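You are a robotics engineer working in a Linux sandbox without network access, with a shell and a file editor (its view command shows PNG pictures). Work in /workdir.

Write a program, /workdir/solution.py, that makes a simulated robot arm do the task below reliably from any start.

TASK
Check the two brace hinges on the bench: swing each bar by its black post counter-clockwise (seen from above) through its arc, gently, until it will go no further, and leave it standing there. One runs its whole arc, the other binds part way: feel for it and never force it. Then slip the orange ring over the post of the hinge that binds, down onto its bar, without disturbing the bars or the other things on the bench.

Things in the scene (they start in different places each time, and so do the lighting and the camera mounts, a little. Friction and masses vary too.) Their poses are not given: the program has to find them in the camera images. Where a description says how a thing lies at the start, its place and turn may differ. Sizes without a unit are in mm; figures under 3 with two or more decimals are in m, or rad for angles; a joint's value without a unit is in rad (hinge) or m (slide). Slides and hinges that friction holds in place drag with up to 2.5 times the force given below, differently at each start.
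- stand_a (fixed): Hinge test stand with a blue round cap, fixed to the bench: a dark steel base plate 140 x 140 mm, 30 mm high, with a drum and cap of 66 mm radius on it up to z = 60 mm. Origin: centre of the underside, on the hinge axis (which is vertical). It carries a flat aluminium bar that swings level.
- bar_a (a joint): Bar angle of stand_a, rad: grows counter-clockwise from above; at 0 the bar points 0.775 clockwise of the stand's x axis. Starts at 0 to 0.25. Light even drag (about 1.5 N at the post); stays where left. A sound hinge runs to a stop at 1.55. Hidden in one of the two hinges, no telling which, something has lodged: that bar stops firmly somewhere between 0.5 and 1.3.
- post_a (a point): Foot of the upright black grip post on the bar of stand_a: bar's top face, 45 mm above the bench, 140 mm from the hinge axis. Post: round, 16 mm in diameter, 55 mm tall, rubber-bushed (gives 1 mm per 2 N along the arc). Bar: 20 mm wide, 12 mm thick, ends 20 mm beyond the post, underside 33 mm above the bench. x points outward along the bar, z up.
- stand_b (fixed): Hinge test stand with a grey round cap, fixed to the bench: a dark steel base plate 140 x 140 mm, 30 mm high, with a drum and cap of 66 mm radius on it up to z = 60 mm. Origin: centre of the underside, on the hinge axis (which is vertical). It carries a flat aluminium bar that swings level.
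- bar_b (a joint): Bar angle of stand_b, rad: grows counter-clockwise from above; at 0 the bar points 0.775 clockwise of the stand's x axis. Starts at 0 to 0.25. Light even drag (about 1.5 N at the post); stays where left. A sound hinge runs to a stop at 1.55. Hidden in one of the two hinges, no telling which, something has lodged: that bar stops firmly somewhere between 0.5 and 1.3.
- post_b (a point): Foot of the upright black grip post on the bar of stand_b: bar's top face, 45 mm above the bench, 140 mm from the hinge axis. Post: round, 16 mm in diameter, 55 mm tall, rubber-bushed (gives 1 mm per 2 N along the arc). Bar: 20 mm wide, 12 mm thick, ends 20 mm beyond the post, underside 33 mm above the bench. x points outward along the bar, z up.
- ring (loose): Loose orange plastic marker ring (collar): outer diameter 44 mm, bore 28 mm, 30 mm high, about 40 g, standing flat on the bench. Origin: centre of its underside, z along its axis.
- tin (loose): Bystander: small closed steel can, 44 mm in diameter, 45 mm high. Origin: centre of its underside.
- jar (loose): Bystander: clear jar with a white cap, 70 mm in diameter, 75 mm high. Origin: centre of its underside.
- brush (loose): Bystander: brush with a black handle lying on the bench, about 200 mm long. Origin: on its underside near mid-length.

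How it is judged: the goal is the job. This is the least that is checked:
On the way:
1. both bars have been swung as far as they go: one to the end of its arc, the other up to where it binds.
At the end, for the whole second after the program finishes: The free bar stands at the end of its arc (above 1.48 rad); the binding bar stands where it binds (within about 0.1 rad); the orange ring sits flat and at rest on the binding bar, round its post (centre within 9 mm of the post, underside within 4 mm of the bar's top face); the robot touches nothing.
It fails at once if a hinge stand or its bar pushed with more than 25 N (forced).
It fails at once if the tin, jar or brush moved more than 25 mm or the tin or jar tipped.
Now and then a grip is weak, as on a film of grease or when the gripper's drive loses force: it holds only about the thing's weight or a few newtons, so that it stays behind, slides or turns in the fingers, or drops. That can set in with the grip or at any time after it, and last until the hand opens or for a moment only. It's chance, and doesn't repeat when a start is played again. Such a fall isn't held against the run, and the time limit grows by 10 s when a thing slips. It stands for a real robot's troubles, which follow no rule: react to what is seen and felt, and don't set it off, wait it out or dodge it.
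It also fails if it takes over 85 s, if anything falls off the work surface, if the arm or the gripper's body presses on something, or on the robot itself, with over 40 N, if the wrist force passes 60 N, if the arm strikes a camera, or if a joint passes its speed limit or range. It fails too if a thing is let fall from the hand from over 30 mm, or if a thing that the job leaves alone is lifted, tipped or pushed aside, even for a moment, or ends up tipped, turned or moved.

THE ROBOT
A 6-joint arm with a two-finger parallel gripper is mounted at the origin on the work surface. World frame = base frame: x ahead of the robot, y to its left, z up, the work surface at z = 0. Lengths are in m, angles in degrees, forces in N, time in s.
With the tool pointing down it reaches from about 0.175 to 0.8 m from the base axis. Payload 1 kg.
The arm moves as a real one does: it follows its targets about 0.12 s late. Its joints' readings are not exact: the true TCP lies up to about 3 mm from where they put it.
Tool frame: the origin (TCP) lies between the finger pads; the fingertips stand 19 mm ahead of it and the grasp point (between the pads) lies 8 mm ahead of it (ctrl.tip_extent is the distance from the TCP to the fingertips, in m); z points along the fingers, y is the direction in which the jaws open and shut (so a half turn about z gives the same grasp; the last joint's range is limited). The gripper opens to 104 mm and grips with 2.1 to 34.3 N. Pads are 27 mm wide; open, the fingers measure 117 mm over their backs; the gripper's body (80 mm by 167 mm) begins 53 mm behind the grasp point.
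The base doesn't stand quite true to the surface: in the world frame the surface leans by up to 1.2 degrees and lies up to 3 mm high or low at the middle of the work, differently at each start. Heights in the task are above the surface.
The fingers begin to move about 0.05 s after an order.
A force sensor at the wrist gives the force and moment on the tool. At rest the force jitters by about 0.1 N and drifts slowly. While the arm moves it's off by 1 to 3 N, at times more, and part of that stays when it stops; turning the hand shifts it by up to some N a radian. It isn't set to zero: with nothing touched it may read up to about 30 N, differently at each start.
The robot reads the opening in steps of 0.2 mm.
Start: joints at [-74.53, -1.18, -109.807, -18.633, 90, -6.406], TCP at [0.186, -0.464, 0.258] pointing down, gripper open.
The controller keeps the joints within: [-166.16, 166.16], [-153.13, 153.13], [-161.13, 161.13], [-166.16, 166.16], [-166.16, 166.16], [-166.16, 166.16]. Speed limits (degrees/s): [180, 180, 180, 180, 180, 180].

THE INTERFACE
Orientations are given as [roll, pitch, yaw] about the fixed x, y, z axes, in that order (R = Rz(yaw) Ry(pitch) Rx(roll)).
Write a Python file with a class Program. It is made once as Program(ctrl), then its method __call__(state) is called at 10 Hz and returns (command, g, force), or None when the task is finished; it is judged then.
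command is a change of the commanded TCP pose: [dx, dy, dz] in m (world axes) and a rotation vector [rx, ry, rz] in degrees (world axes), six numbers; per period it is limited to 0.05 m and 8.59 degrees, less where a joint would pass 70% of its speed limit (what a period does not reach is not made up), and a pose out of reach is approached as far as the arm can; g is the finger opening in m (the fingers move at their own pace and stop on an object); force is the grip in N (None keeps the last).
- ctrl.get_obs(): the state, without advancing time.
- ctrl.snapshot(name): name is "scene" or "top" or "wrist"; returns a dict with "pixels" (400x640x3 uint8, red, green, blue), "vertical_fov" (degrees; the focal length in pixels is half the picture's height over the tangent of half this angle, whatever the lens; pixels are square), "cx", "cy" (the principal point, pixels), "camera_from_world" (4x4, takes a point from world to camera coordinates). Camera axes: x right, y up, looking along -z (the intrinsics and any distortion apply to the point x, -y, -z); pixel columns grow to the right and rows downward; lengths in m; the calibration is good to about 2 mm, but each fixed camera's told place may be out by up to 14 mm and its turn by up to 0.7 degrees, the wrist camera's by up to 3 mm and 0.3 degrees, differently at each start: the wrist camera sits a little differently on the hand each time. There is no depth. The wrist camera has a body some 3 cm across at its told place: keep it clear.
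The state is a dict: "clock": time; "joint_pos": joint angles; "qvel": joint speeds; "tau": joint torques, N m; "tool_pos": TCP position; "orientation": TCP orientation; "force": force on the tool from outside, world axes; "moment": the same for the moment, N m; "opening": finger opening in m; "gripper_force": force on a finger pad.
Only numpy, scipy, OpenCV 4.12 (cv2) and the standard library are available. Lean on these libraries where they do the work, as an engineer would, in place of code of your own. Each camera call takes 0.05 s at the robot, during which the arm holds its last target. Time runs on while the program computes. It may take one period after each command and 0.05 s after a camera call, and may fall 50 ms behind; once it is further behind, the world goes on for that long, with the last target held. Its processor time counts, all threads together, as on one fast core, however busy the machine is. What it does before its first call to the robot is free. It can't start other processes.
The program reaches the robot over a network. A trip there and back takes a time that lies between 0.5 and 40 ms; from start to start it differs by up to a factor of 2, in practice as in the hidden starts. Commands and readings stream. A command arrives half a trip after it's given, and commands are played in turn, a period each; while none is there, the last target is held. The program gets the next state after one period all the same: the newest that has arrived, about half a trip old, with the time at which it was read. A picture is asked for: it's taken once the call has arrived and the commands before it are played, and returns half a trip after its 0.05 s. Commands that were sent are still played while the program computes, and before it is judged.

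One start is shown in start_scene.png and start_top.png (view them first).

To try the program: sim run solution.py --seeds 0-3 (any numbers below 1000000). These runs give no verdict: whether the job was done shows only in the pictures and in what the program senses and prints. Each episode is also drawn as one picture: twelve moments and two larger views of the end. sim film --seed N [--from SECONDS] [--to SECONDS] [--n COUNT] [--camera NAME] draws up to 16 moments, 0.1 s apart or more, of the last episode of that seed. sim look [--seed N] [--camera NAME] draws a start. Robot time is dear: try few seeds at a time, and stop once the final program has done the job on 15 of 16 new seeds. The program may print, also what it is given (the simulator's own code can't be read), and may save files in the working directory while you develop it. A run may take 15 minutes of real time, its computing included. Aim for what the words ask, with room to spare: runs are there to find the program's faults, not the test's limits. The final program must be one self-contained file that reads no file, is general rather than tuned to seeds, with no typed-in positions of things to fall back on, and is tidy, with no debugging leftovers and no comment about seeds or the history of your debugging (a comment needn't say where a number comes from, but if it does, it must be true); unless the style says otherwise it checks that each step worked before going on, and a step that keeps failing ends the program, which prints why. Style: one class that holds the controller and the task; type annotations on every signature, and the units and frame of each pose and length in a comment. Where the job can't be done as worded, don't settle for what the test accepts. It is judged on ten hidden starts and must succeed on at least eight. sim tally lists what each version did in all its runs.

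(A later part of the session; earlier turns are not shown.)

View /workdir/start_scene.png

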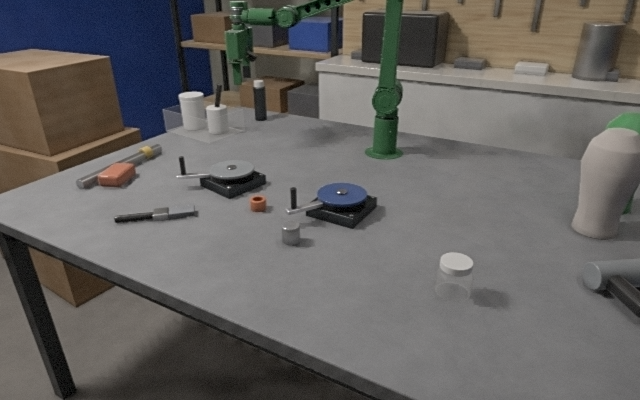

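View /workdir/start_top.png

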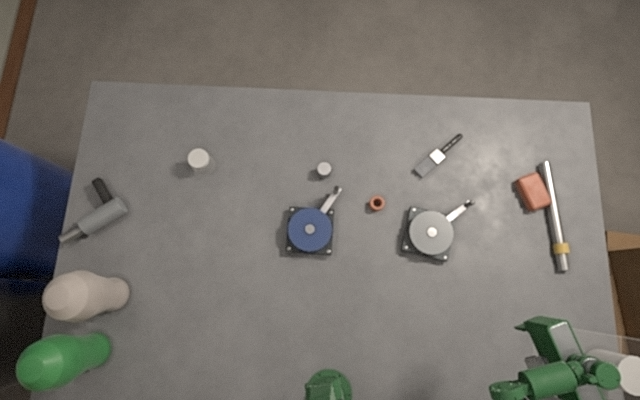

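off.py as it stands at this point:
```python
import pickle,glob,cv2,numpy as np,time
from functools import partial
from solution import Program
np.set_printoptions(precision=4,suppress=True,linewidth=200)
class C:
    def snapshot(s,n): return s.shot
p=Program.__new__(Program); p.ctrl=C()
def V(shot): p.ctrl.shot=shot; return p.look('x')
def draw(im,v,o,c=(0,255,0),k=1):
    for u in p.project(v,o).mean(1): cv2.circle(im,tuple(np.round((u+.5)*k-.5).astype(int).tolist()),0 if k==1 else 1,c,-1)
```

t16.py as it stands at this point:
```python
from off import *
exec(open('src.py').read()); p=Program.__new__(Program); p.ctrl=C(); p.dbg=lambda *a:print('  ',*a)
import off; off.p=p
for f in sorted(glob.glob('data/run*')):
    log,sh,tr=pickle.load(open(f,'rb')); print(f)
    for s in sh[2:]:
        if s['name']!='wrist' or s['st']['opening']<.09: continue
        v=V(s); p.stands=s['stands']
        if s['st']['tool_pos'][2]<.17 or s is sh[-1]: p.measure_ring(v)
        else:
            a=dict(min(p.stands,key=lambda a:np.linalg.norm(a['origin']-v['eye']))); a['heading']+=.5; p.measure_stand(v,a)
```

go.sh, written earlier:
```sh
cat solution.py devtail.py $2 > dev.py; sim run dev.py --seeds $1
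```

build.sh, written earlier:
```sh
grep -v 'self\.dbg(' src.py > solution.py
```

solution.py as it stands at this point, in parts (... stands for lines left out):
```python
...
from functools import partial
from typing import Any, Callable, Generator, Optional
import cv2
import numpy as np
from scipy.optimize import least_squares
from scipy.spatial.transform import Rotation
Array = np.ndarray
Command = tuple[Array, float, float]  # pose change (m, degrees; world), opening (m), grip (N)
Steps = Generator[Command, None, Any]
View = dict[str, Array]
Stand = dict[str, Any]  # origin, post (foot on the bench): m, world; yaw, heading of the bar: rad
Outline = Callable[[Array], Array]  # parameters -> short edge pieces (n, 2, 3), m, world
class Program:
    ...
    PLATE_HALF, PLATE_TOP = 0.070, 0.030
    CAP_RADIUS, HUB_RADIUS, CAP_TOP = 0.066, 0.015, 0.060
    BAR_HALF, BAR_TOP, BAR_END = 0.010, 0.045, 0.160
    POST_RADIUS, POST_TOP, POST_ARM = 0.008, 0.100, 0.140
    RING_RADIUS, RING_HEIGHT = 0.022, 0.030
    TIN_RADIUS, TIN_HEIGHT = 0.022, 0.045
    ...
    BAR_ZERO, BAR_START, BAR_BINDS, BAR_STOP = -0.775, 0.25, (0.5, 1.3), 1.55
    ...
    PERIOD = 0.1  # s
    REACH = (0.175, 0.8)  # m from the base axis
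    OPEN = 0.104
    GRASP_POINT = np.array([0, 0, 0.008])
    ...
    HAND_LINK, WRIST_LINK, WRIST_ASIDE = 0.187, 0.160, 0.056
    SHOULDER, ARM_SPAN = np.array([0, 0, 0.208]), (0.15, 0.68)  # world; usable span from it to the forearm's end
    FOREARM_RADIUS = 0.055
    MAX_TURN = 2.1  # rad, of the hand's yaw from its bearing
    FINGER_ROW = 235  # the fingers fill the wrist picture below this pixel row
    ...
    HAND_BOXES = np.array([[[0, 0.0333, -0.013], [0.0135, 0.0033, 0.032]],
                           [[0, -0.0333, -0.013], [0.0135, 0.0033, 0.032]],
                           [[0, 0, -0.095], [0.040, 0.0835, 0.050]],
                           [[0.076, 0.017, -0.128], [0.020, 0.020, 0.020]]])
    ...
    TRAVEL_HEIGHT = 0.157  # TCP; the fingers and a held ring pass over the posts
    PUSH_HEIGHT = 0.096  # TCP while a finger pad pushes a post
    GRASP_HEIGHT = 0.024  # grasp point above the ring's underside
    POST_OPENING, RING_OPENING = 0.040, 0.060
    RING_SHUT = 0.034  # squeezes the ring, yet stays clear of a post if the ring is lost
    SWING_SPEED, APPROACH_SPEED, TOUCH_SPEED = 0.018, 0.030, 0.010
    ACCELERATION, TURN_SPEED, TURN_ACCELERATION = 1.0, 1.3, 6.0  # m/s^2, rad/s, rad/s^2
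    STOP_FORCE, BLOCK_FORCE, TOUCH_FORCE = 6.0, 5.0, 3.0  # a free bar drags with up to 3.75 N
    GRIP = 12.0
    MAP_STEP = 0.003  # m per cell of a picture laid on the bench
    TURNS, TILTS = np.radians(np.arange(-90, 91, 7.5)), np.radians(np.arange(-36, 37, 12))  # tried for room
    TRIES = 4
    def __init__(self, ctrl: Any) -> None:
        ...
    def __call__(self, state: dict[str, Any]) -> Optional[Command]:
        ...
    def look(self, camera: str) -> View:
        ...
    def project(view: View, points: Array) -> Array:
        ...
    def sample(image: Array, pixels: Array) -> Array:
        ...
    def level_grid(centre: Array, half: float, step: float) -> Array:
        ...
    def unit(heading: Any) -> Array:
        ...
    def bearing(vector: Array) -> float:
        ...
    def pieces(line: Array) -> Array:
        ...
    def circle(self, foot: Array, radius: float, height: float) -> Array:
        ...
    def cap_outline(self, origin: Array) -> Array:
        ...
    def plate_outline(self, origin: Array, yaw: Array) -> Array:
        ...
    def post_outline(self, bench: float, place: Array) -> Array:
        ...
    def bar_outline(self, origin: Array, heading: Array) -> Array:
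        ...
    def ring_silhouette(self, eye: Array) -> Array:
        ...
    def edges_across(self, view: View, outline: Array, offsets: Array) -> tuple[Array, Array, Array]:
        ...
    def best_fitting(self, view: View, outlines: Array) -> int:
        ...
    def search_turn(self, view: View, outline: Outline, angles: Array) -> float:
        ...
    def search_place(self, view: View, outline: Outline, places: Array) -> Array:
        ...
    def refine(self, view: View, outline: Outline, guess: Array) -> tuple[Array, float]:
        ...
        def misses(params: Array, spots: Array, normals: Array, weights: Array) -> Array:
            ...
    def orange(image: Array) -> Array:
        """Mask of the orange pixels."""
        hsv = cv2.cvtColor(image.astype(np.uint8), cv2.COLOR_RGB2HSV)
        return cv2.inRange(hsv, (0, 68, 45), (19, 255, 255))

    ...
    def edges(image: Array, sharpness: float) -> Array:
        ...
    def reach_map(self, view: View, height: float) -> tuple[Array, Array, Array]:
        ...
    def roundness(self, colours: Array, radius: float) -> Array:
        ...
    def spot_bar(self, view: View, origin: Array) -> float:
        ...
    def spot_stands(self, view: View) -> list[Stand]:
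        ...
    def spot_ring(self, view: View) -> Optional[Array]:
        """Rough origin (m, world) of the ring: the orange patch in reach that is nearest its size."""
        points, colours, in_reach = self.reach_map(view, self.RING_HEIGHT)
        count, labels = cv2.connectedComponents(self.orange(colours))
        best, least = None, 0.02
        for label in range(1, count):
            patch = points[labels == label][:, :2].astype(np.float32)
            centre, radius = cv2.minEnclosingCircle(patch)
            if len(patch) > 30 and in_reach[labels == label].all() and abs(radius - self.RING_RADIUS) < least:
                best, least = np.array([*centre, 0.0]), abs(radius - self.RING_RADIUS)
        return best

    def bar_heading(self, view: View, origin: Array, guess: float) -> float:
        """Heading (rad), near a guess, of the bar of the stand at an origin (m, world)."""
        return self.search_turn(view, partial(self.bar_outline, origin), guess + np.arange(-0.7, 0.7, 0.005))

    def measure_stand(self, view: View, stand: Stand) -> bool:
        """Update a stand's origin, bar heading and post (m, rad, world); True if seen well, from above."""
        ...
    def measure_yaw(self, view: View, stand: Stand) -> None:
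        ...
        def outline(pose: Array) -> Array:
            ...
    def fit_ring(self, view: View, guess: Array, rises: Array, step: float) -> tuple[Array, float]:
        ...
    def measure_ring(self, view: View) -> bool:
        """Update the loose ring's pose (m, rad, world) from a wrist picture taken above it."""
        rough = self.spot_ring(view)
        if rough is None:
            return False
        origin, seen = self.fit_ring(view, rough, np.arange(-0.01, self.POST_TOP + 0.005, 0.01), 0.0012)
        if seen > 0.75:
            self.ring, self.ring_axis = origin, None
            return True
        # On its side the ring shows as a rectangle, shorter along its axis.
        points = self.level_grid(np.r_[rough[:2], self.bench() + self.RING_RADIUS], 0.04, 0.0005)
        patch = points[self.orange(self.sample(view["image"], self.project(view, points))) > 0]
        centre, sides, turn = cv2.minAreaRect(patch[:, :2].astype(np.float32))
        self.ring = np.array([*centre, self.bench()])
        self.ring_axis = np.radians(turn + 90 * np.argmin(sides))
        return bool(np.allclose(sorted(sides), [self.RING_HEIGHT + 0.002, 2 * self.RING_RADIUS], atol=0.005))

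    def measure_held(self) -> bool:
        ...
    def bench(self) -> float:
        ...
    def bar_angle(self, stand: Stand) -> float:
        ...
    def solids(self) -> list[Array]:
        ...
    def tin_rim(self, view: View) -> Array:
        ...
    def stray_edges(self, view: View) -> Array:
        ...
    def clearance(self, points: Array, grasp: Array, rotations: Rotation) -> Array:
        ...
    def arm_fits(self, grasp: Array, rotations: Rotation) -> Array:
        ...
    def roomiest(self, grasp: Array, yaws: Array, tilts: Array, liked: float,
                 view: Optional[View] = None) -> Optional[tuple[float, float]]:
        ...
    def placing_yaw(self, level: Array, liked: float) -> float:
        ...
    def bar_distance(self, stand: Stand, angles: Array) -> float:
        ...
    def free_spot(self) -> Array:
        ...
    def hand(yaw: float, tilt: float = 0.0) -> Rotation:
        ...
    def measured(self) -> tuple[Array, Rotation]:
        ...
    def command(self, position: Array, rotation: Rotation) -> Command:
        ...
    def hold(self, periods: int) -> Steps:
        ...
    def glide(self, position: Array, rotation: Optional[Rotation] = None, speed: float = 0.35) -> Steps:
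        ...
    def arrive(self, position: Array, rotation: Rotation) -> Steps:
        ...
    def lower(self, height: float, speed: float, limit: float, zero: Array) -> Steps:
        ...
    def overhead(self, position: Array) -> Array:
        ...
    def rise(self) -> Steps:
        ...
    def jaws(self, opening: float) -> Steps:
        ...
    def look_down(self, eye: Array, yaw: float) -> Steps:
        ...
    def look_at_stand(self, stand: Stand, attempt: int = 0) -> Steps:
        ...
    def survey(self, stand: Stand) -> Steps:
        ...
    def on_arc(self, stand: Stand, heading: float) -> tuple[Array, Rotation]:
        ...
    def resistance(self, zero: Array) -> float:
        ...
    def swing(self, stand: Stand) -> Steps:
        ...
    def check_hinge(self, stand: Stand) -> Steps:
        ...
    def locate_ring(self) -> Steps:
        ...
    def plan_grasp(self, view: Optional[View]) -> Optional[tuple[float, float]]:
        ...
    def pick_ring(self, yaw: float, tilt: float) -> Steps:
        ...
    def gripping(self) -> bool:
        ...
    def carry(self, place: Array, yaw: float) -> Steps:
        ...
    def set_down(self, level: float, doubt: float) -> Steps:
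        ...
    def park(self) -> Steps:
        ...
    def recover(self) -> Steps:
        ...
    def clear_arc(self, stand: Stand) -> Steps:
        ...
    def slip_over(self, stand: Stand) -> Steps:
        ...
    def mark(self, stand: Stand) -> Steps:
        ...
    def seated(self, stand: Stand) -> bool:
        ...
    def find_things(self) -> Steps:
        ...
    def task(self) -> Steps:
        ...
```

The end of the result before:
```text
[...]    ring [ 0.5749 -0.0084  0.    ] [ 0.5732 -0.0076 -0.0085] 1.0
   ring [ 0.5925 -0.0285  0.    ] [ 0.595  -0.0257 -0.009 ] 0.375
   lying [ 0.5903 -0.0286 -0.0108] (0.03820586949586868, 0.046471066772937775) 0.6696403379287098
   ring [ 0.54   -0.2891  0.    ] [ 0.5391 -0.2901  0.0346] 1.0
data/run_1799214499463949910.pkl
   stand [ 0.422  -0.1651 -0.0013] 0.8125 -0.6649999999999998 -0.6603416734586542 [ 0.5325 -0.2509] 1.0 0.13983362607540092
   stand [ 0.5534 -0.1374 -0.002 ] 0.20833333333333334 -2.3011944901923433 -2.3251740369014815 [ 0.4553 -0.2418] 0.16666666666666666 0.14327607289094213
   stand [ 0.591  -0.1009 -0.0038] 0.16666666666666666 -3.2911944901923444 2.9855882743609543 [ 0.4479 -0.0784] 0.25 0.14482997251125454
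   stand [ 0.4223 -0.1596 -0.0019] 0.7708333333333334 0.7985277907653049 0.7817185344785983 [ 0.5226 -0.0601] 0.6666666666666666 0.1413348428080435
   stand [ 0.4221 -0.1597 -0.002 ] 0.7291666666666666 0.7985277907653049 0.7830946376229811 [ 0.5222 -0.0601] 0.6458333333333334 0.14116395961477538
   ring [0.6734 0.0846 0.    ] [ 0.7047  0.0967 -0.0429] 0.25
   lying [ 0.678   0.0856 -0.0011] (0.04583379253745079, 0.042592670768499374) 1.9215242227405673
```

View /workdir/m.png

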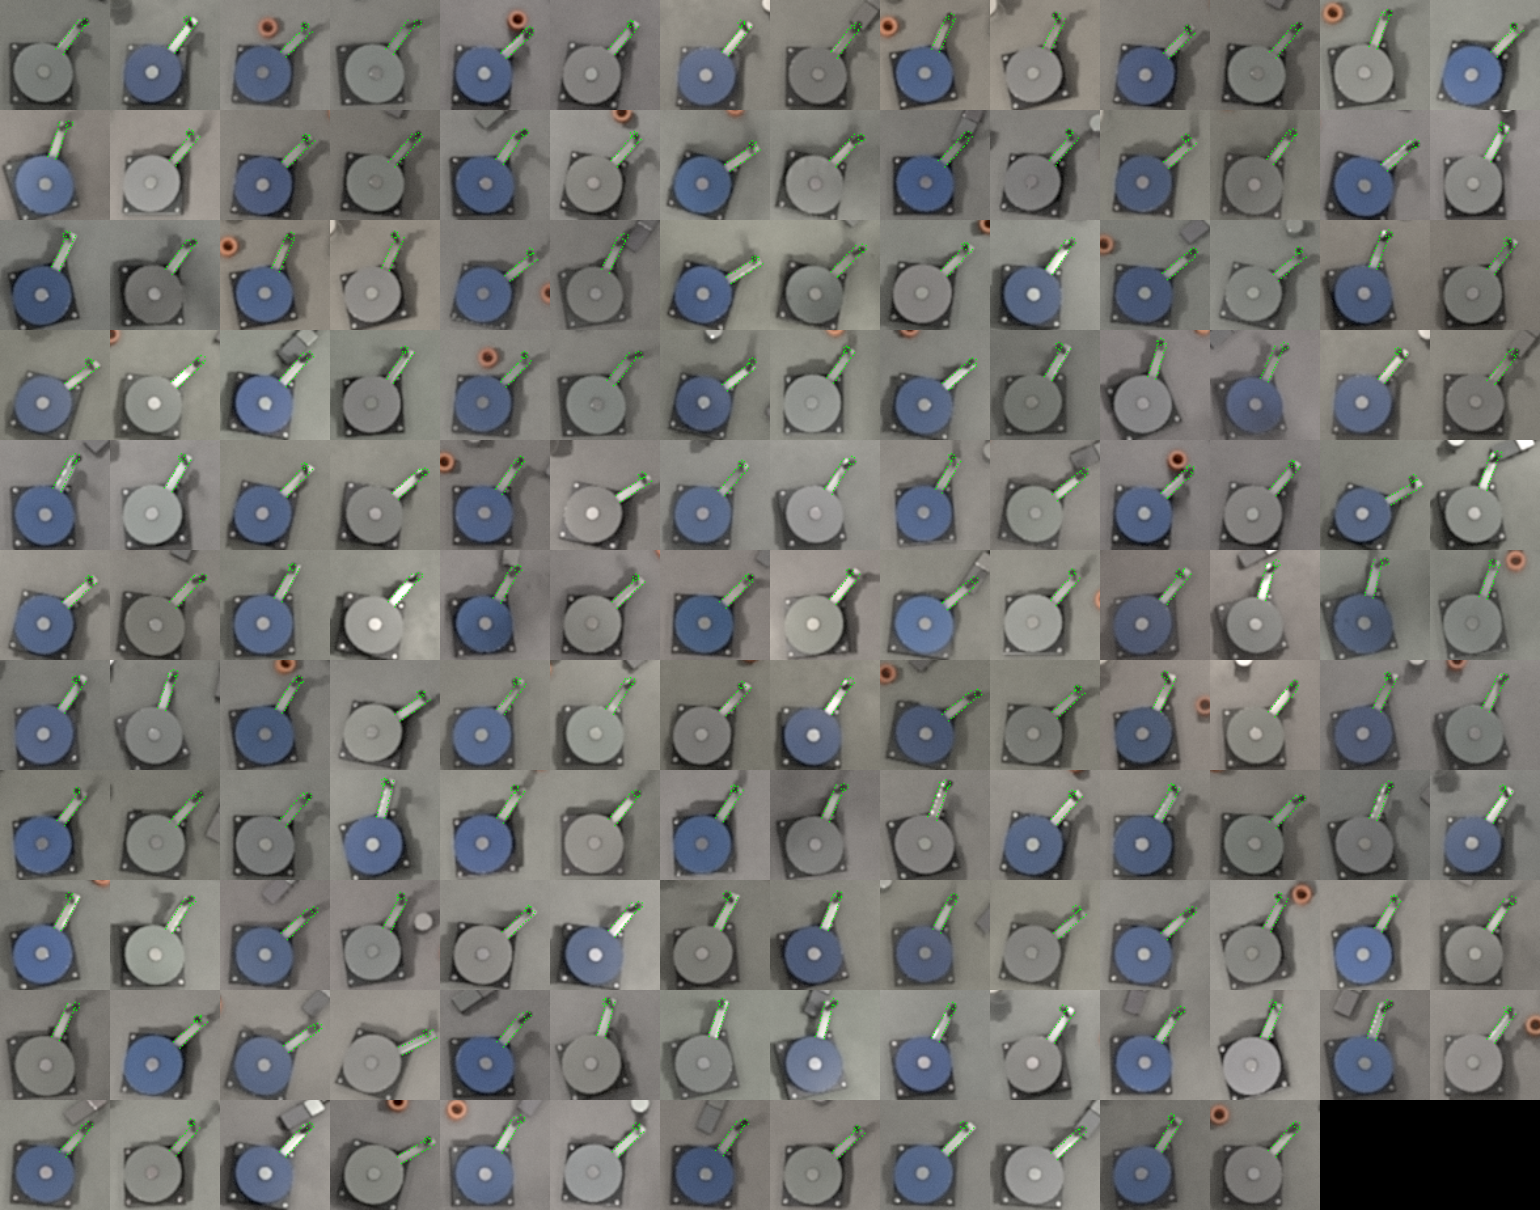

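```bash
cd /workdir; python3 - <<'E'
s=open('src.py').read()
def rep(a,b):
    global s
    assert a in s,a; s=s.replace(a,b)
rep("(19, 255, 255)","(16, 255, 255)")
a=s.index('        """Rough origin (m, world) of the ring'); b=s.index("    def bar_heading")
s=s[:a]+'''        """Rough origin (m, world) of the ring: of the patches in reach of about its size, the most orange."""
        points, colours, in_reach = self.reach_map(view, self.RING_HEIGHT)
        count, labels = cv2.connectedComponents(self.orange(colours))
        best, most = None, 2500.0  # red minus green, summed over the patch's cells
        for label in range(1, count):
            patch = labels == label
            centre, radius = cv2.minEnclosingCircle(points[patch][:, :2].astype(np.float32))
            amount = np.sum(colours[patch] @ [1, -1, 0])
            if amount > most and radius < 2 * self.RING_RADIUS and in_reach[patch].all():
                best, most = np.array([*centre, 0.0]), amount
                self.dbg("blob", best, amount, radius)
        return best

'''+s[b:]
rep("        return bool(np.allclose(sorted(sides), [self.RING_HEIGHT + 0.002, 2 * self.RING_RADIUS], atol=0.005))",
"        blurred = np.array([self.RING_HEIGHT + 0.005, 2 * self.RING_RADIUS + 0.002])\n        return bool(np.allclose(sorted(sides), blurred, atol=0.005))")
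open('src.py','w').write(s)
E
sh build.sh; cat > t17.py <<'E'
exec(open('t14.py').read().split('def maps')[0])
exec(open('src.py').read()); import off; p=off.p=Program.__new__(Program); p.ctrl=C(); L=[]; p.dbg=lambda *a:L.append(a[2])
A=[];out=[]
for s in shots:
    L.clear(); v=V(s); r=p.spot_ring(v); A.append(L[-1]); 
    if len(L)>1: print(L)
    u=p.project(v,r+[0,0,.03]).astype(int); out.append(cv2.resize(s['pixels'][u[1]-15:u[1]+15,u[0]-15:u[0]+15,::-1],(60,60)))
print(np.sort(A).round())
cv2.imwrite('m.png',np.vstack([np.hstack(out[i:i+19]) for i in range(0,76,19)]))
E
python3 t17.py; python3 t16.py | grep -E 'blob|lying'
```

View /workdir/m.png

```text
[55.6, 55.6, 55.6, 55.6, 55.6, 55.6, 55.6]
[ 6101.  6565.  6884.  6884.  7001.  7168.  7233.  7539.  7553.  7648.  7675.  7789.  7828.  7851.  7921.  7952.  7979.  8195.  8260.  8311.  8339.  8396.  8469.  8551.  8633.  8701.  8703.  8757.
  8775.  8804.  8930.  8947.  8963.  8982.  8987.  8991.  8994.  9047.  9064.  9076.  9145.  9194.  9233.  9300.  9342.  9343.  9385.  9578.  9678.  9689.  9774.  9776.  9778.  9797.  9920. 10040.
 10067. 10076. 10359. 10431. 10474. 10497. 10614. 10752. 10876. 11136. 11450. 11450. 11462. 11575. 11678. 11955. 12047. 12064. 12685. 12889.]
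   blob [0.6878 0.1375 0.    ] 6870.52592086792 0.02261538803577423
   blob [ 0.5893 -0.0649  0.    ] 6003.6714515686035 0.0222515556961298
   blob [0.7098 0.1169 0.    ] 6662.946014404297 0.026531362906098366
   blob [ 0.618  -0.1758  0.    ] 6808.936677932739 0.022501759231090546
   blob [ 0.558 -0.306  0.   ] 6564.3639125823975 0.0219403263181448
   blob [ 0.6173 -0.0459  0.    ] 7651.168972015381 0.025932012125849724
   blob [0.7163 0.0466 0.    ] 6193.769908905029 0.0230537299066782
   blob [0.633 0.204 0.   ] 7220.8551959991455 0.025906983762979507
   blob [ 0.6424 -0.0261  0.    ] 6473.176162719727 0.022281423211097717
   blob [0.5028 0.0663 0.    ] 6955.057518005371 0.02255839668214321
   blob [ 0.6608 -0.0974  0.    ] 7534.74857711792 0.026005037128925323
   blob [ 0.5749 -0.0084  0.    ] 6931.274602890015 0.022296935319900513
   blob [ 0.663 -0.087  0.   ] 8677.552459716797 0.023530738428235054
   lying [ 0.6605 -0.0866 -0.0106] (0.03819848969578743, 0.04628267511725426) 0.26060659123641655
   blob [ 0.5749 -0.0084  0.    ] 6960.685352325439 0.022296935319900513
   blob [ 0.5925 -0.0285  0.    ] 8931.182723999023 0.023817090317606926
   lying [ 0.5903 -0.0286 -0.0108] (0.03820586949586868, 0.046471066772937775) 0.6696403379287098
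   blob [ 0.54   -0.2891  0.    ] 6964.622756958008 0.025338219478726387
   blob [0.6734 0.0846 0.    ] 4884.645357131958 0.025789977982640266
   lying [ 0.6778  0.0855 -0.0011] (0.045353442430496216, 0.042427416890859604) 1.9295673354172564
```

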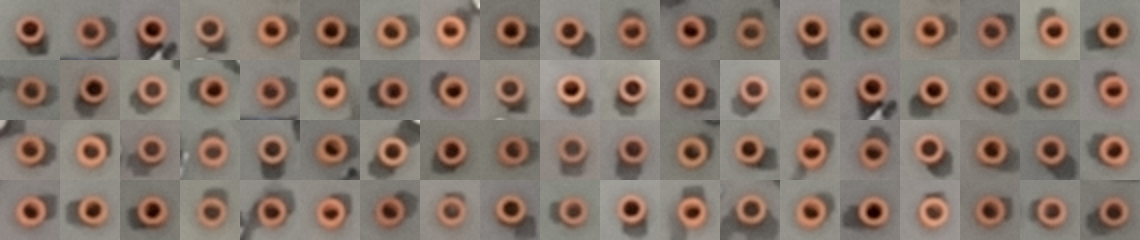

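```bash
cd /workdir; awk 'length>120{print FILENAME": "FNR}' solution.py; grep -c dbg solution.py; md5sum solution.py; sim run solution.py --seeds 200-207 | grep -v drawn
```

```text
0
046209187d95a74dbd7a84f956f06f76  solution.py
seed 200: ran (70.69 s, 0.33 s of it while the program computed)
  peaks (forces smoothed over 0.04 s; joint_speed as a share of its limit): {'wrist_N': 11.52, 'joint_speed': 0.55}
  printed:
    Stopped: the ring does not get onto the binding bar
seed 201: ran (65.77 s, 0.39 s of it while the program computed)
  peaks (forces smoothed over 0.04 s; joint_speed as a share of its limit): {'wrist_N': 12.97, 'joint_speed': 0.58}
  printed:
    At 49.9 s the ring is not in the hand: trying again.
    Done: the bars stop at 0.67 and 1.55 rad, and the ring is on the one that binds.
seed 202: ran (54.03 s, 0.23 s of it while the program computed)
  peaks (forces smoothed over 0.04 s; joint_speed as a share of its limit): {'wrist_N': 10.36, 'joint_speed': 0.59}
  printed:
    Done: the bars stop at 1.14 and 1.56 rad, and the ring is on the one that binds.
seed 203: ran (48.35 s, 0.26 s of it while the program computed)
  peaks (forces smoothed over 0.04 s; joint_speed as a share of its limit): {'wrist_N': 11.92, 'joint_speed': 0.55}
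  printed:
    Done: the bars stop at 0.67 and 1.59 rad, and the ring is on the one that binds.
seed 204: ran (48.29 s, 0.23 s of it while the program computed)
  peaks (forces smoothed over 0.04 s; joint_speed as a share of its limit): {'wrist_N': 9.94, 'joint_speed': 0.38}
  printed:
    Done: the bars stop at 0.67 and 1.51 rad, and the ring is on the one that binds.
seed 205: ran (49.03 s, 0.23 s of it while the program computed)
  peaks (forces smoothed over 0.04 s; joint_speed as a share of its limit): {'wrist_N': 11.97, 'joint_speed': 0.29}
  printed:
    Done: the bars stop at 0.66 and 1.63 rad, and the ring is on the one that binds.
seed 206: ran (47.78 s, 0.22 s of it while the program computed)
  peaks (forces smoothed over 0.04 s; joint_speed as a share of its limit): {'wrist_N': 12.38, 'joint_speed': 0.4}
  printed:
    Done: the bars stop at 0.61 and 1.58 rad, and the ring is on the one that binds.
seed 207: ran (53.83 s, 0.24 s of it while the program computed)
  peaks (forces smoothed over 0.04 s; joint_speed as a share of its limit): {'wrist_N': 12.1, 'joint_speed': 0.42}
  printed:
    Done: the bars stop at 1.16 and 1.55 rad, and the ring is on the one that binds.
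8 run
```

View /workdir/pics/film_22_200.png

```bash
cd /workdir; ls -t pics | head -10; rm data/run*; sh go.sh 200; sh go.sh 205
```

```text
The path /workdir/pics/film_22_200.png does not exist. Please provide a valid path.
```

```text
film_29_207.png
film_29_206.png
film_29_205.png
film_29_204.png
film_29_203.png
film_29_202.png
film_29_201.png
film_29_200.png
look_71.png
look_70.png
seed 200: ran (70.87 s, 0.5 s of it while the program computed)
  peaks (forces smoothed over 0.04 s; joint_speed as a share of its limit): {'wrist_N': 11.49, 'joint_speed': 0.55}
  printed:
    data/run_1799214882659113833.pkl
    0.1 blob [0.6666 0.0599 0.    ] 9802.9032 0.0279
    2.3 stand [ 0.4891 -0.2696 -0.0087] 0.9375 -0.6853 -0.6798 [ 0.5987 -0.3581] 1.0 0.1409
    2.3 yaw -0.0648 -0.0695
    2.5 start angle 0.1647 [ 0.6758  0.0723 -0.0087]
    17.0 stop 8.984 0.8373
    19.3 stand [ 0.4873 -0.2724 -0.0071] 0.8958 0.7231 0.7218 [ 0.5929 -0.1794] 1.0 0.1407
    19.3 felt 1.5575 seen 1.5663
    21.6 stand [ 0.4957  0.1369 -0.0092] 0.9375 -0.9255 -0.9355 [0.5793 0.0235] 1.0 0.1409
    21.6 yaw -0.1655 -0.1652
    21.6 start angle 0.0047 [ 0.6758  0.0723 -0.0087]
    23.2 blob [0.6771 0.072  0.    ] 5628.1243 0.0222
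    23.2 ring [0.6771 0.072  0.    ] [ 0.6753  0.0718 -0.0051] 1.0
    23.2 tin [-0.0897 -0.072   0.0014] 0.25
    23.2 room 0.0 0.0 0.0531
    27.9 spot [ 0.5641 -0.0866 -0.0087] 0.096
    27.9 room -0.2618 0.0 0.016
    29.2 held [-0.0006 -0.0014  0.0282] 0.9583 0.0438
    32.5 touch [-1.2717  0.895   5.5726] [ 0.5647 -0.0868  0.0253] [ 0.5641 -0.0866  0.0231]
    47.0 stop 7.2653 0.3888
    49.3 stand [ 0.4914  0.1354 -0.0136] 0.8125 0.2295 0.2272 [0.6304 0.1675] 1.0 0.1427
    49.3 felt 1.2047 seen 1.1674
    50.9 blob [ 0.567 -0.087  0.   ] 5097.913 0.0219
    50.9 ring [ 0.567 -0.087  0.   ] [ 0.5653 -0.0865 -0.0061] 0.9792
    50.9 seat [-0.0651 -0.254  -0.0375]
    50.9 tin [-0.0899 -0.0854 -0.0215] 0.2708
    50.9 room -0.2618 0.0 0.0149
    55.5 held [-0.0009 -0.0014  0.029 ] 0.9583 0.0438
    55.5 room 0.0 0.0 0.019
    57.2 held [-0.0006 -0.001   0.0284] 0.9375 0.0438
    57.2 aim [ 0.0003 -0.0007  0.1257]
    61.2 touch [-1.4534  0.4454  5.3093] [0.6325 0.1664 0.0715] [0.6316 0.1663 0.0678]
    63.5 bar moved 0.01
    63.5 blob [0.6348 0.1697 0.    ] 5972.371 0.0263
    63.5 ring [0.6348 0.1697 0.    ] [0.634  0.1674 0.0418] 1.0
    63.5 seat [ 0.0036 -0.0001  0.0104]
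    64.5 blob [0.6285 0.166  0.    ] 5917.8713 0.0261
    64.5 ring [0.6285 0.166  0.    ] [0.6325 0.167  0.0379] 1.0
    64.5 seat [ 0.0021 -0.0005  0.0065]
    65.4 bar moved 0.0
    65.4 blob [0.6348 0.1697 0.    ] 5951.6847 0.0263
    65.4 ring [0.6348 0.1697 0.    ] [0.634  0.1674 0.0417] 1.0
    65.4 seat [ 0.0036 -0.0001  0.0103]
    66.4 blob [0.6285 0.166  0.    ] 5886.0433 0.0261
    66.4 ring [0.6285 0.166  0.    ] [0.6325 0.1672 0.0385] 1.0
    66.4 seat [ 0.0021 -0.0003  0.0071]
    67.4 bar moved 0.005
    67.4 blob [0.6348 0.1697 0.    ] 5942.4255 0.0263
    67.4 ring [0.6348 0.1697 0.    ] [0.6339 0.1675 0.0414] 1.0
    67.4 seat [ 0.0035 -0.      0.0099]
    68.4 blob [0.6285 0.166  0.    ] 5872.8881 0.0261
    68.4 ring [0.6285 0.166  0.    ] [0.6325 0.1672 0.0379] 1.0
    68.4 seat [ 0.0021 -0.0003  0.0065]
    69.4 bar moved 0.01
    69.4 blob [0.6348 0.1697 0.    ] 5933.7481 0.0263
    69.4 ring [0.6348 0.1697 0.    ] [0.634  0.1674 0.0416] 1.0
    69.4 seat [ 0.0036 -0.0001  0.0102]
    Stopped: the ring does not get onto the binding bar
seed 200 drawn, picture: /workdir/pics/film_30_200.png
1 run
seed 205: ran (49.1 s, 0.3 s of it while the program computed)
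  peaks (forces smoothed over 0.04 s; joint_speed as a share of its limit): {'wrist_N': 11.98, 'joint_speed': 0.29}
  printed:
    data/run_1799214951016149185.pkl
    0.1 blob [ 0.66  -0.093  0.   ] 10342.0009 0.0296
    2.4 stand [ 0.5133 -0.2815 -0.0065] 0.8333 -0.8954 -0.8936 [ 0.601  -0.3905] 1.0 0.1399
    2.4 yaw -0.1486 -0.2095
    2.7 start angle 0.091 [ 0.6633 -0.1015 -0.0065]
    11.1 stop 7.2628 -0.1864
    13.4 stand [ 0.5136 -0.2801 -0.0057] 0.8542 -0.3307 -0.3284 [ 0.6451 -0.3249] 0.9167 0.1389
    13.4 felt 0.6738 seen 0.6561
    15.4 stand [ 0.5619  0.1248 -0.0046] 0.8542 -0.7054 -0.703 [0.6681 0.0349] 1.0 0.1391
    15.4 yaw -0.223 -0.2431
    15.4 start angle 0.3151 [ 0.6633 -0.1015 -0.0065]
    29.8 stop 7.9352 0.7756
    32.1 stand [ 0.5594  0.1276 -0.0048] 0.9583 0.6213 0.6171 [0.6729 0.2082] 1.0 0.1392
    32.1 felt 1.6694 seen 1.6352
    33.8 blob [ 0.6647 -0.0975  0.    ] 7135.7162 0.0228
    33.8 ring [ 0.6647 -0.0975  0.    ] [ 0.6642 -0.0972 -0.0054] 1.0
    33.8 seat [ 0.0191  0.2276 -0.0446]
    33.8 tin [-0.0673  0.0466 -0.0111] 1.0
    33.8 room 0.1309 0.0 0.0332
    38.8 held [-0.001  -0.0021  0.0293] 0.9583 0.0436
    38.8 room 0.0 0.0 0.0193
    40.3 held [-0.0009 -0.0023  0.0293] 0.8542 0.0436
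    40.3 aim [0.0003 0.0003 0.1251]
    45.2 touch [-1.2631  0.5544  4.6187] [ 0.6461 -0.328   0.0709] [ 0.6454 -0.3272  0.0675]
    47.6 bar moved -0.005
    47.6 blob [ 0.6488 -0.327   0.    ] 7748.5931 0.0265
    47.6 ring [ 0.6488 -0.327   0.    ] [ 0.6476 -0.3281  0.041 ] 1.0
    47.6 seat [ 0.0025 -0.0033  0.0017]
    Done: the bars stop at 0.66 and 1.64 rad, and the ring is on the one that binds.
seed 205 drawn, picture: /workdir/pics/film_31_205.png
1 run
```

```bash
cd /workdir; cat > t18.py <<'E'
from off import *
exec(open('src.py').read()); p=Program.__new__(Program); p.ctrl=C(); p.dbg=lambda *a:print('  ',*a)
import off; off.p=p
ims=[]
for f in sorted(glob.glob('data/run*')):
    log,sh,tr=pickle.load(open(f,'rb')); n=0
    for s in sh[2:]:
        if s['st']['opening']<.09 or s['st']['tool_pos'][2]<.17 or n>3: continue
        n+=1; v=V(s); a=dict(min(s['stands'],key=lambda a:np.linalg.norm(a['origin']+.14*p.unit(a['heading'])-v['eye']))); p.measure_stand(v,a)
        if n%2: p.measure_yaw(v,a)
        im=cv2.resize((255*(s['pixels'][:,:,::-1]/255)**.7).astype(np.uint8),None,fx=1.6,fy=1.6); draw(im,v,p.cap_outline(a['origin']),k=1.6); draw(im,v,p.plate_outline(a['origin'],[a['yaw']]),(0,0,255),k=1.6); ims.append(im[220:620,270:690])
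cv2.imwrite('m.png',np.vstack([np.hstack(ims[:4]),np.hstack(ims[4:])]))
E
python3 t18.py
```

View /workdir/m.png

```text
   stand [ 0.4891 -0.2696 -0.0087] 0.9375 -0.6853449058729483 -0.6797948373131818 [ 0.5987 -0.3581] 1.0 0.1408866015970021
   yaw -0.0647948373131817 -0.06946115351884173
   stand [ 0.4873 -0.2724 -0.0071] 0.8958333333333334 0.7230623055439628 0.7218265303068622 [ 0.5929 -0.1794] 1.0 0.14067088565419342
   stand [ 0.4957  0.1369 -0.0092] 0.9375 -0.9254564930671373 -0.9355184272252554 [0.5793 0.0235] 1.0 0.14088631079974026
   yaw -0.1655184272252553 -0.1651827110196183
   stand [ 0.4914  0.1354 -0.0136] 0.8125 0.22948157277474612 0.22716914883357767 [0.6304 0.1675] 1.0 0.1426558686443728
   stand [ 0.5133 -0.2815 -0.0065] 0.8333333333333334 -0.895426060195995 -0.8935527990729736 [ 0.601  -0.3905] 1.0 0.13985200885774973
   yaw -0.14855279907297353 -0.2095035062258909
   stand [ 0.5136 -0.2801 -0.0057] 0.8541666666666666 -0.3306956562158291 -0.3283845985746603 [ 0.6451 -0.3249] 0.9166666666666666 0.13892750248516297
   stand [ 0.5619  0.1248 -0.0046] 0.8541666666666666 -0.7053550501633289 -0.7029807051275414 [0.6681 0.0349] 1.0 0.13910084809492249
   yaw -0.2229807051275412 -0.24309805026191042
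   stand [ 0.5594  0.1276 -0.0048] 0.9583333333333334 0.6213050091581744 0.6171429123102415 [0.6729 0.2082] 1.0 0.1391769345714935
```

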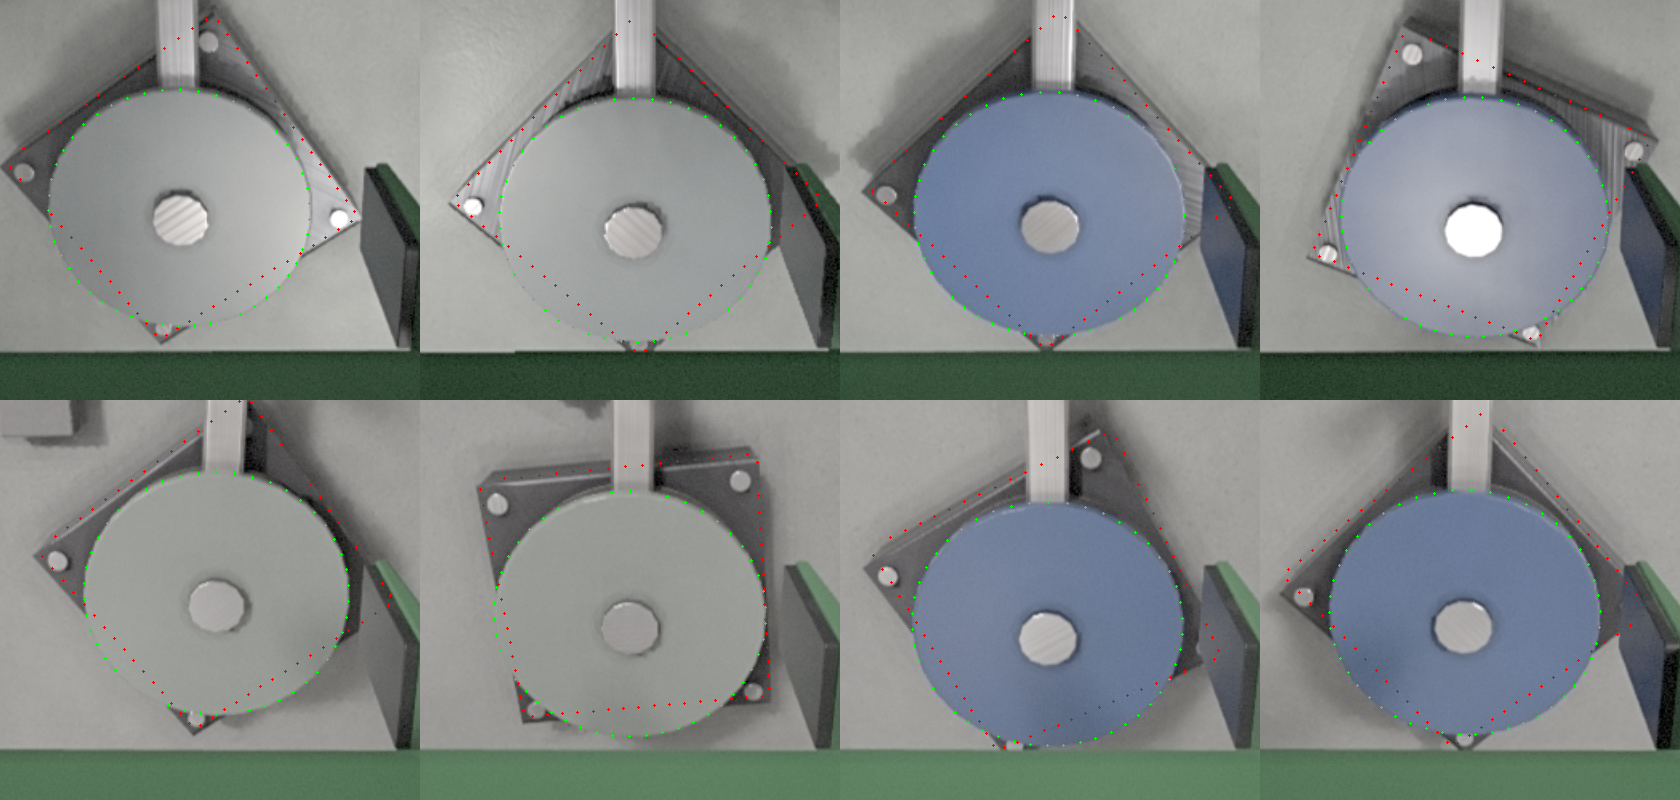

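```bash
cd /workdir; cat > t19.py <<'E'
exec(open('t14.py').read().split('def maps')[0])
def yaw(v,a):
    yaws=a['heading']+.775-np.arange(-.1,.35,.005)
    corners=a['origin']+[0,0,.032]+.0855*p.unit(yaws[:,None]+np.array([1,-3])*np.pi/4)
    def b(r):
        pts=corners[:,:,None]+r*p.unit(np.arange(8)*np.pi/4)
        return np.log(p.sample(v['image'],p.project(v,pts.reshape(len(yaws),-1,3))).mean(2)+10).mean(1)
    return yaws[(b(.002)-b(.008)).argmax()]
Q=[]
for s in shots[:3]+shots[3:]:
    v=V(s); st=p.spot_stands(v)
    for a in st: Q.append(a['heading']+.775-yaw(v,a))
print(np.sort(Q).round(2))
for f in sorted(glob.glob('data/run*')):
    log,sh,tr=pickle.load(open(f,'rb')); v=V(sh[0]); print([(a['origin'],round(yaw(v,a),3)) for a in p.spot_stands(v)])
v=V(shots[0]);print('105 (truth .0185 for right)',[(a['origin'],round(yaw(v,a),3)) for a in p.spot_stands(v)])
v=V(shots[3]);print('0 (truth .108 for right)',[(a['origin'],round(yaw(v,a),3)) for a in p.spot_stands(v)])
E
python3 t19.py
```

```text
[55.6, 55.6, 55.6, 55.6, 55.6, 55.6, 55.6]
[-0.1  -0.02 -0.01 -0.01 -0.   -0.    0.01  0.01  0.01  0.01  0.01  0.02  0.03  0.03  0.03  0.03  0.03  0.03  0.04  0.04  0.05  0.05  0.05  0.05  0.05  0.06  0.06  0.06  0.06  0.06  0.06  0.07  0.07
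  0.07  0.07  0.07  0.07  0.08  0.08  0.08  0.08  0.09  0.09  0.09  0.09  0.09  0.09  0.1   0.1   0.1   0.1   0.1   0.1   0.1   0.1   0.1   0.11  0.11  0.11  0.11  0.11  0.11  0.11  0.12  0.12  0.12
  0.13  0.13  0.13  0.13  0.13  0.13  0.14  0.14  0.14  0.14  0.14  0.14  0.14  0.15  0.15  0.15  0.15  0.15  0.16  0.16  0.16  0.16  0.16  0.17  0.17  0.17  0.17  0.17  0.18  0.18  0.19  0.19  0.19
  0.19  0.19  0.19  0.19  0.19  0.2   0.2   0.2   0.2   0.21  0.21  0.21  0.21  0.21  0.21  0.22  0.22  0.22  0.22  0.22  0.22  0.23  0.23  0.23  0.23  0.23  0.23  0.24  0.24  0.24  0.24  0.24  0.24
  0.24  0.24  0.25  0.25  0.25  0.25  0.26  0.26  0.26  0.26  0.27  0.27  0.28  0.28]
[(array([0.486, 0.123, 0.   ]), np.float64(-0.165)), (array([ 0.48 , -0.282,  0.   ]), np.float64(-0.065))]
[(array([0.561, 0.129, 0.   ]), np.float64(-0.155)), (array([ 0.51 , -0.273,  0.   ]), np.float64(-0.2))]
105 (truth .0185 for right) [(array([ 0.432, -0.144,  0.   ]), np.float64(0.005)), (array([0.462, 0.3  , 0.   ]), np.float64(-0.005))]
0 (truth .108 for right) [(array([ 0.438, -0.132,  0.   ]), np.float64(0.11)), (array([0.426, 0.228, 0.   ]), np.float64(-0.235))]
```

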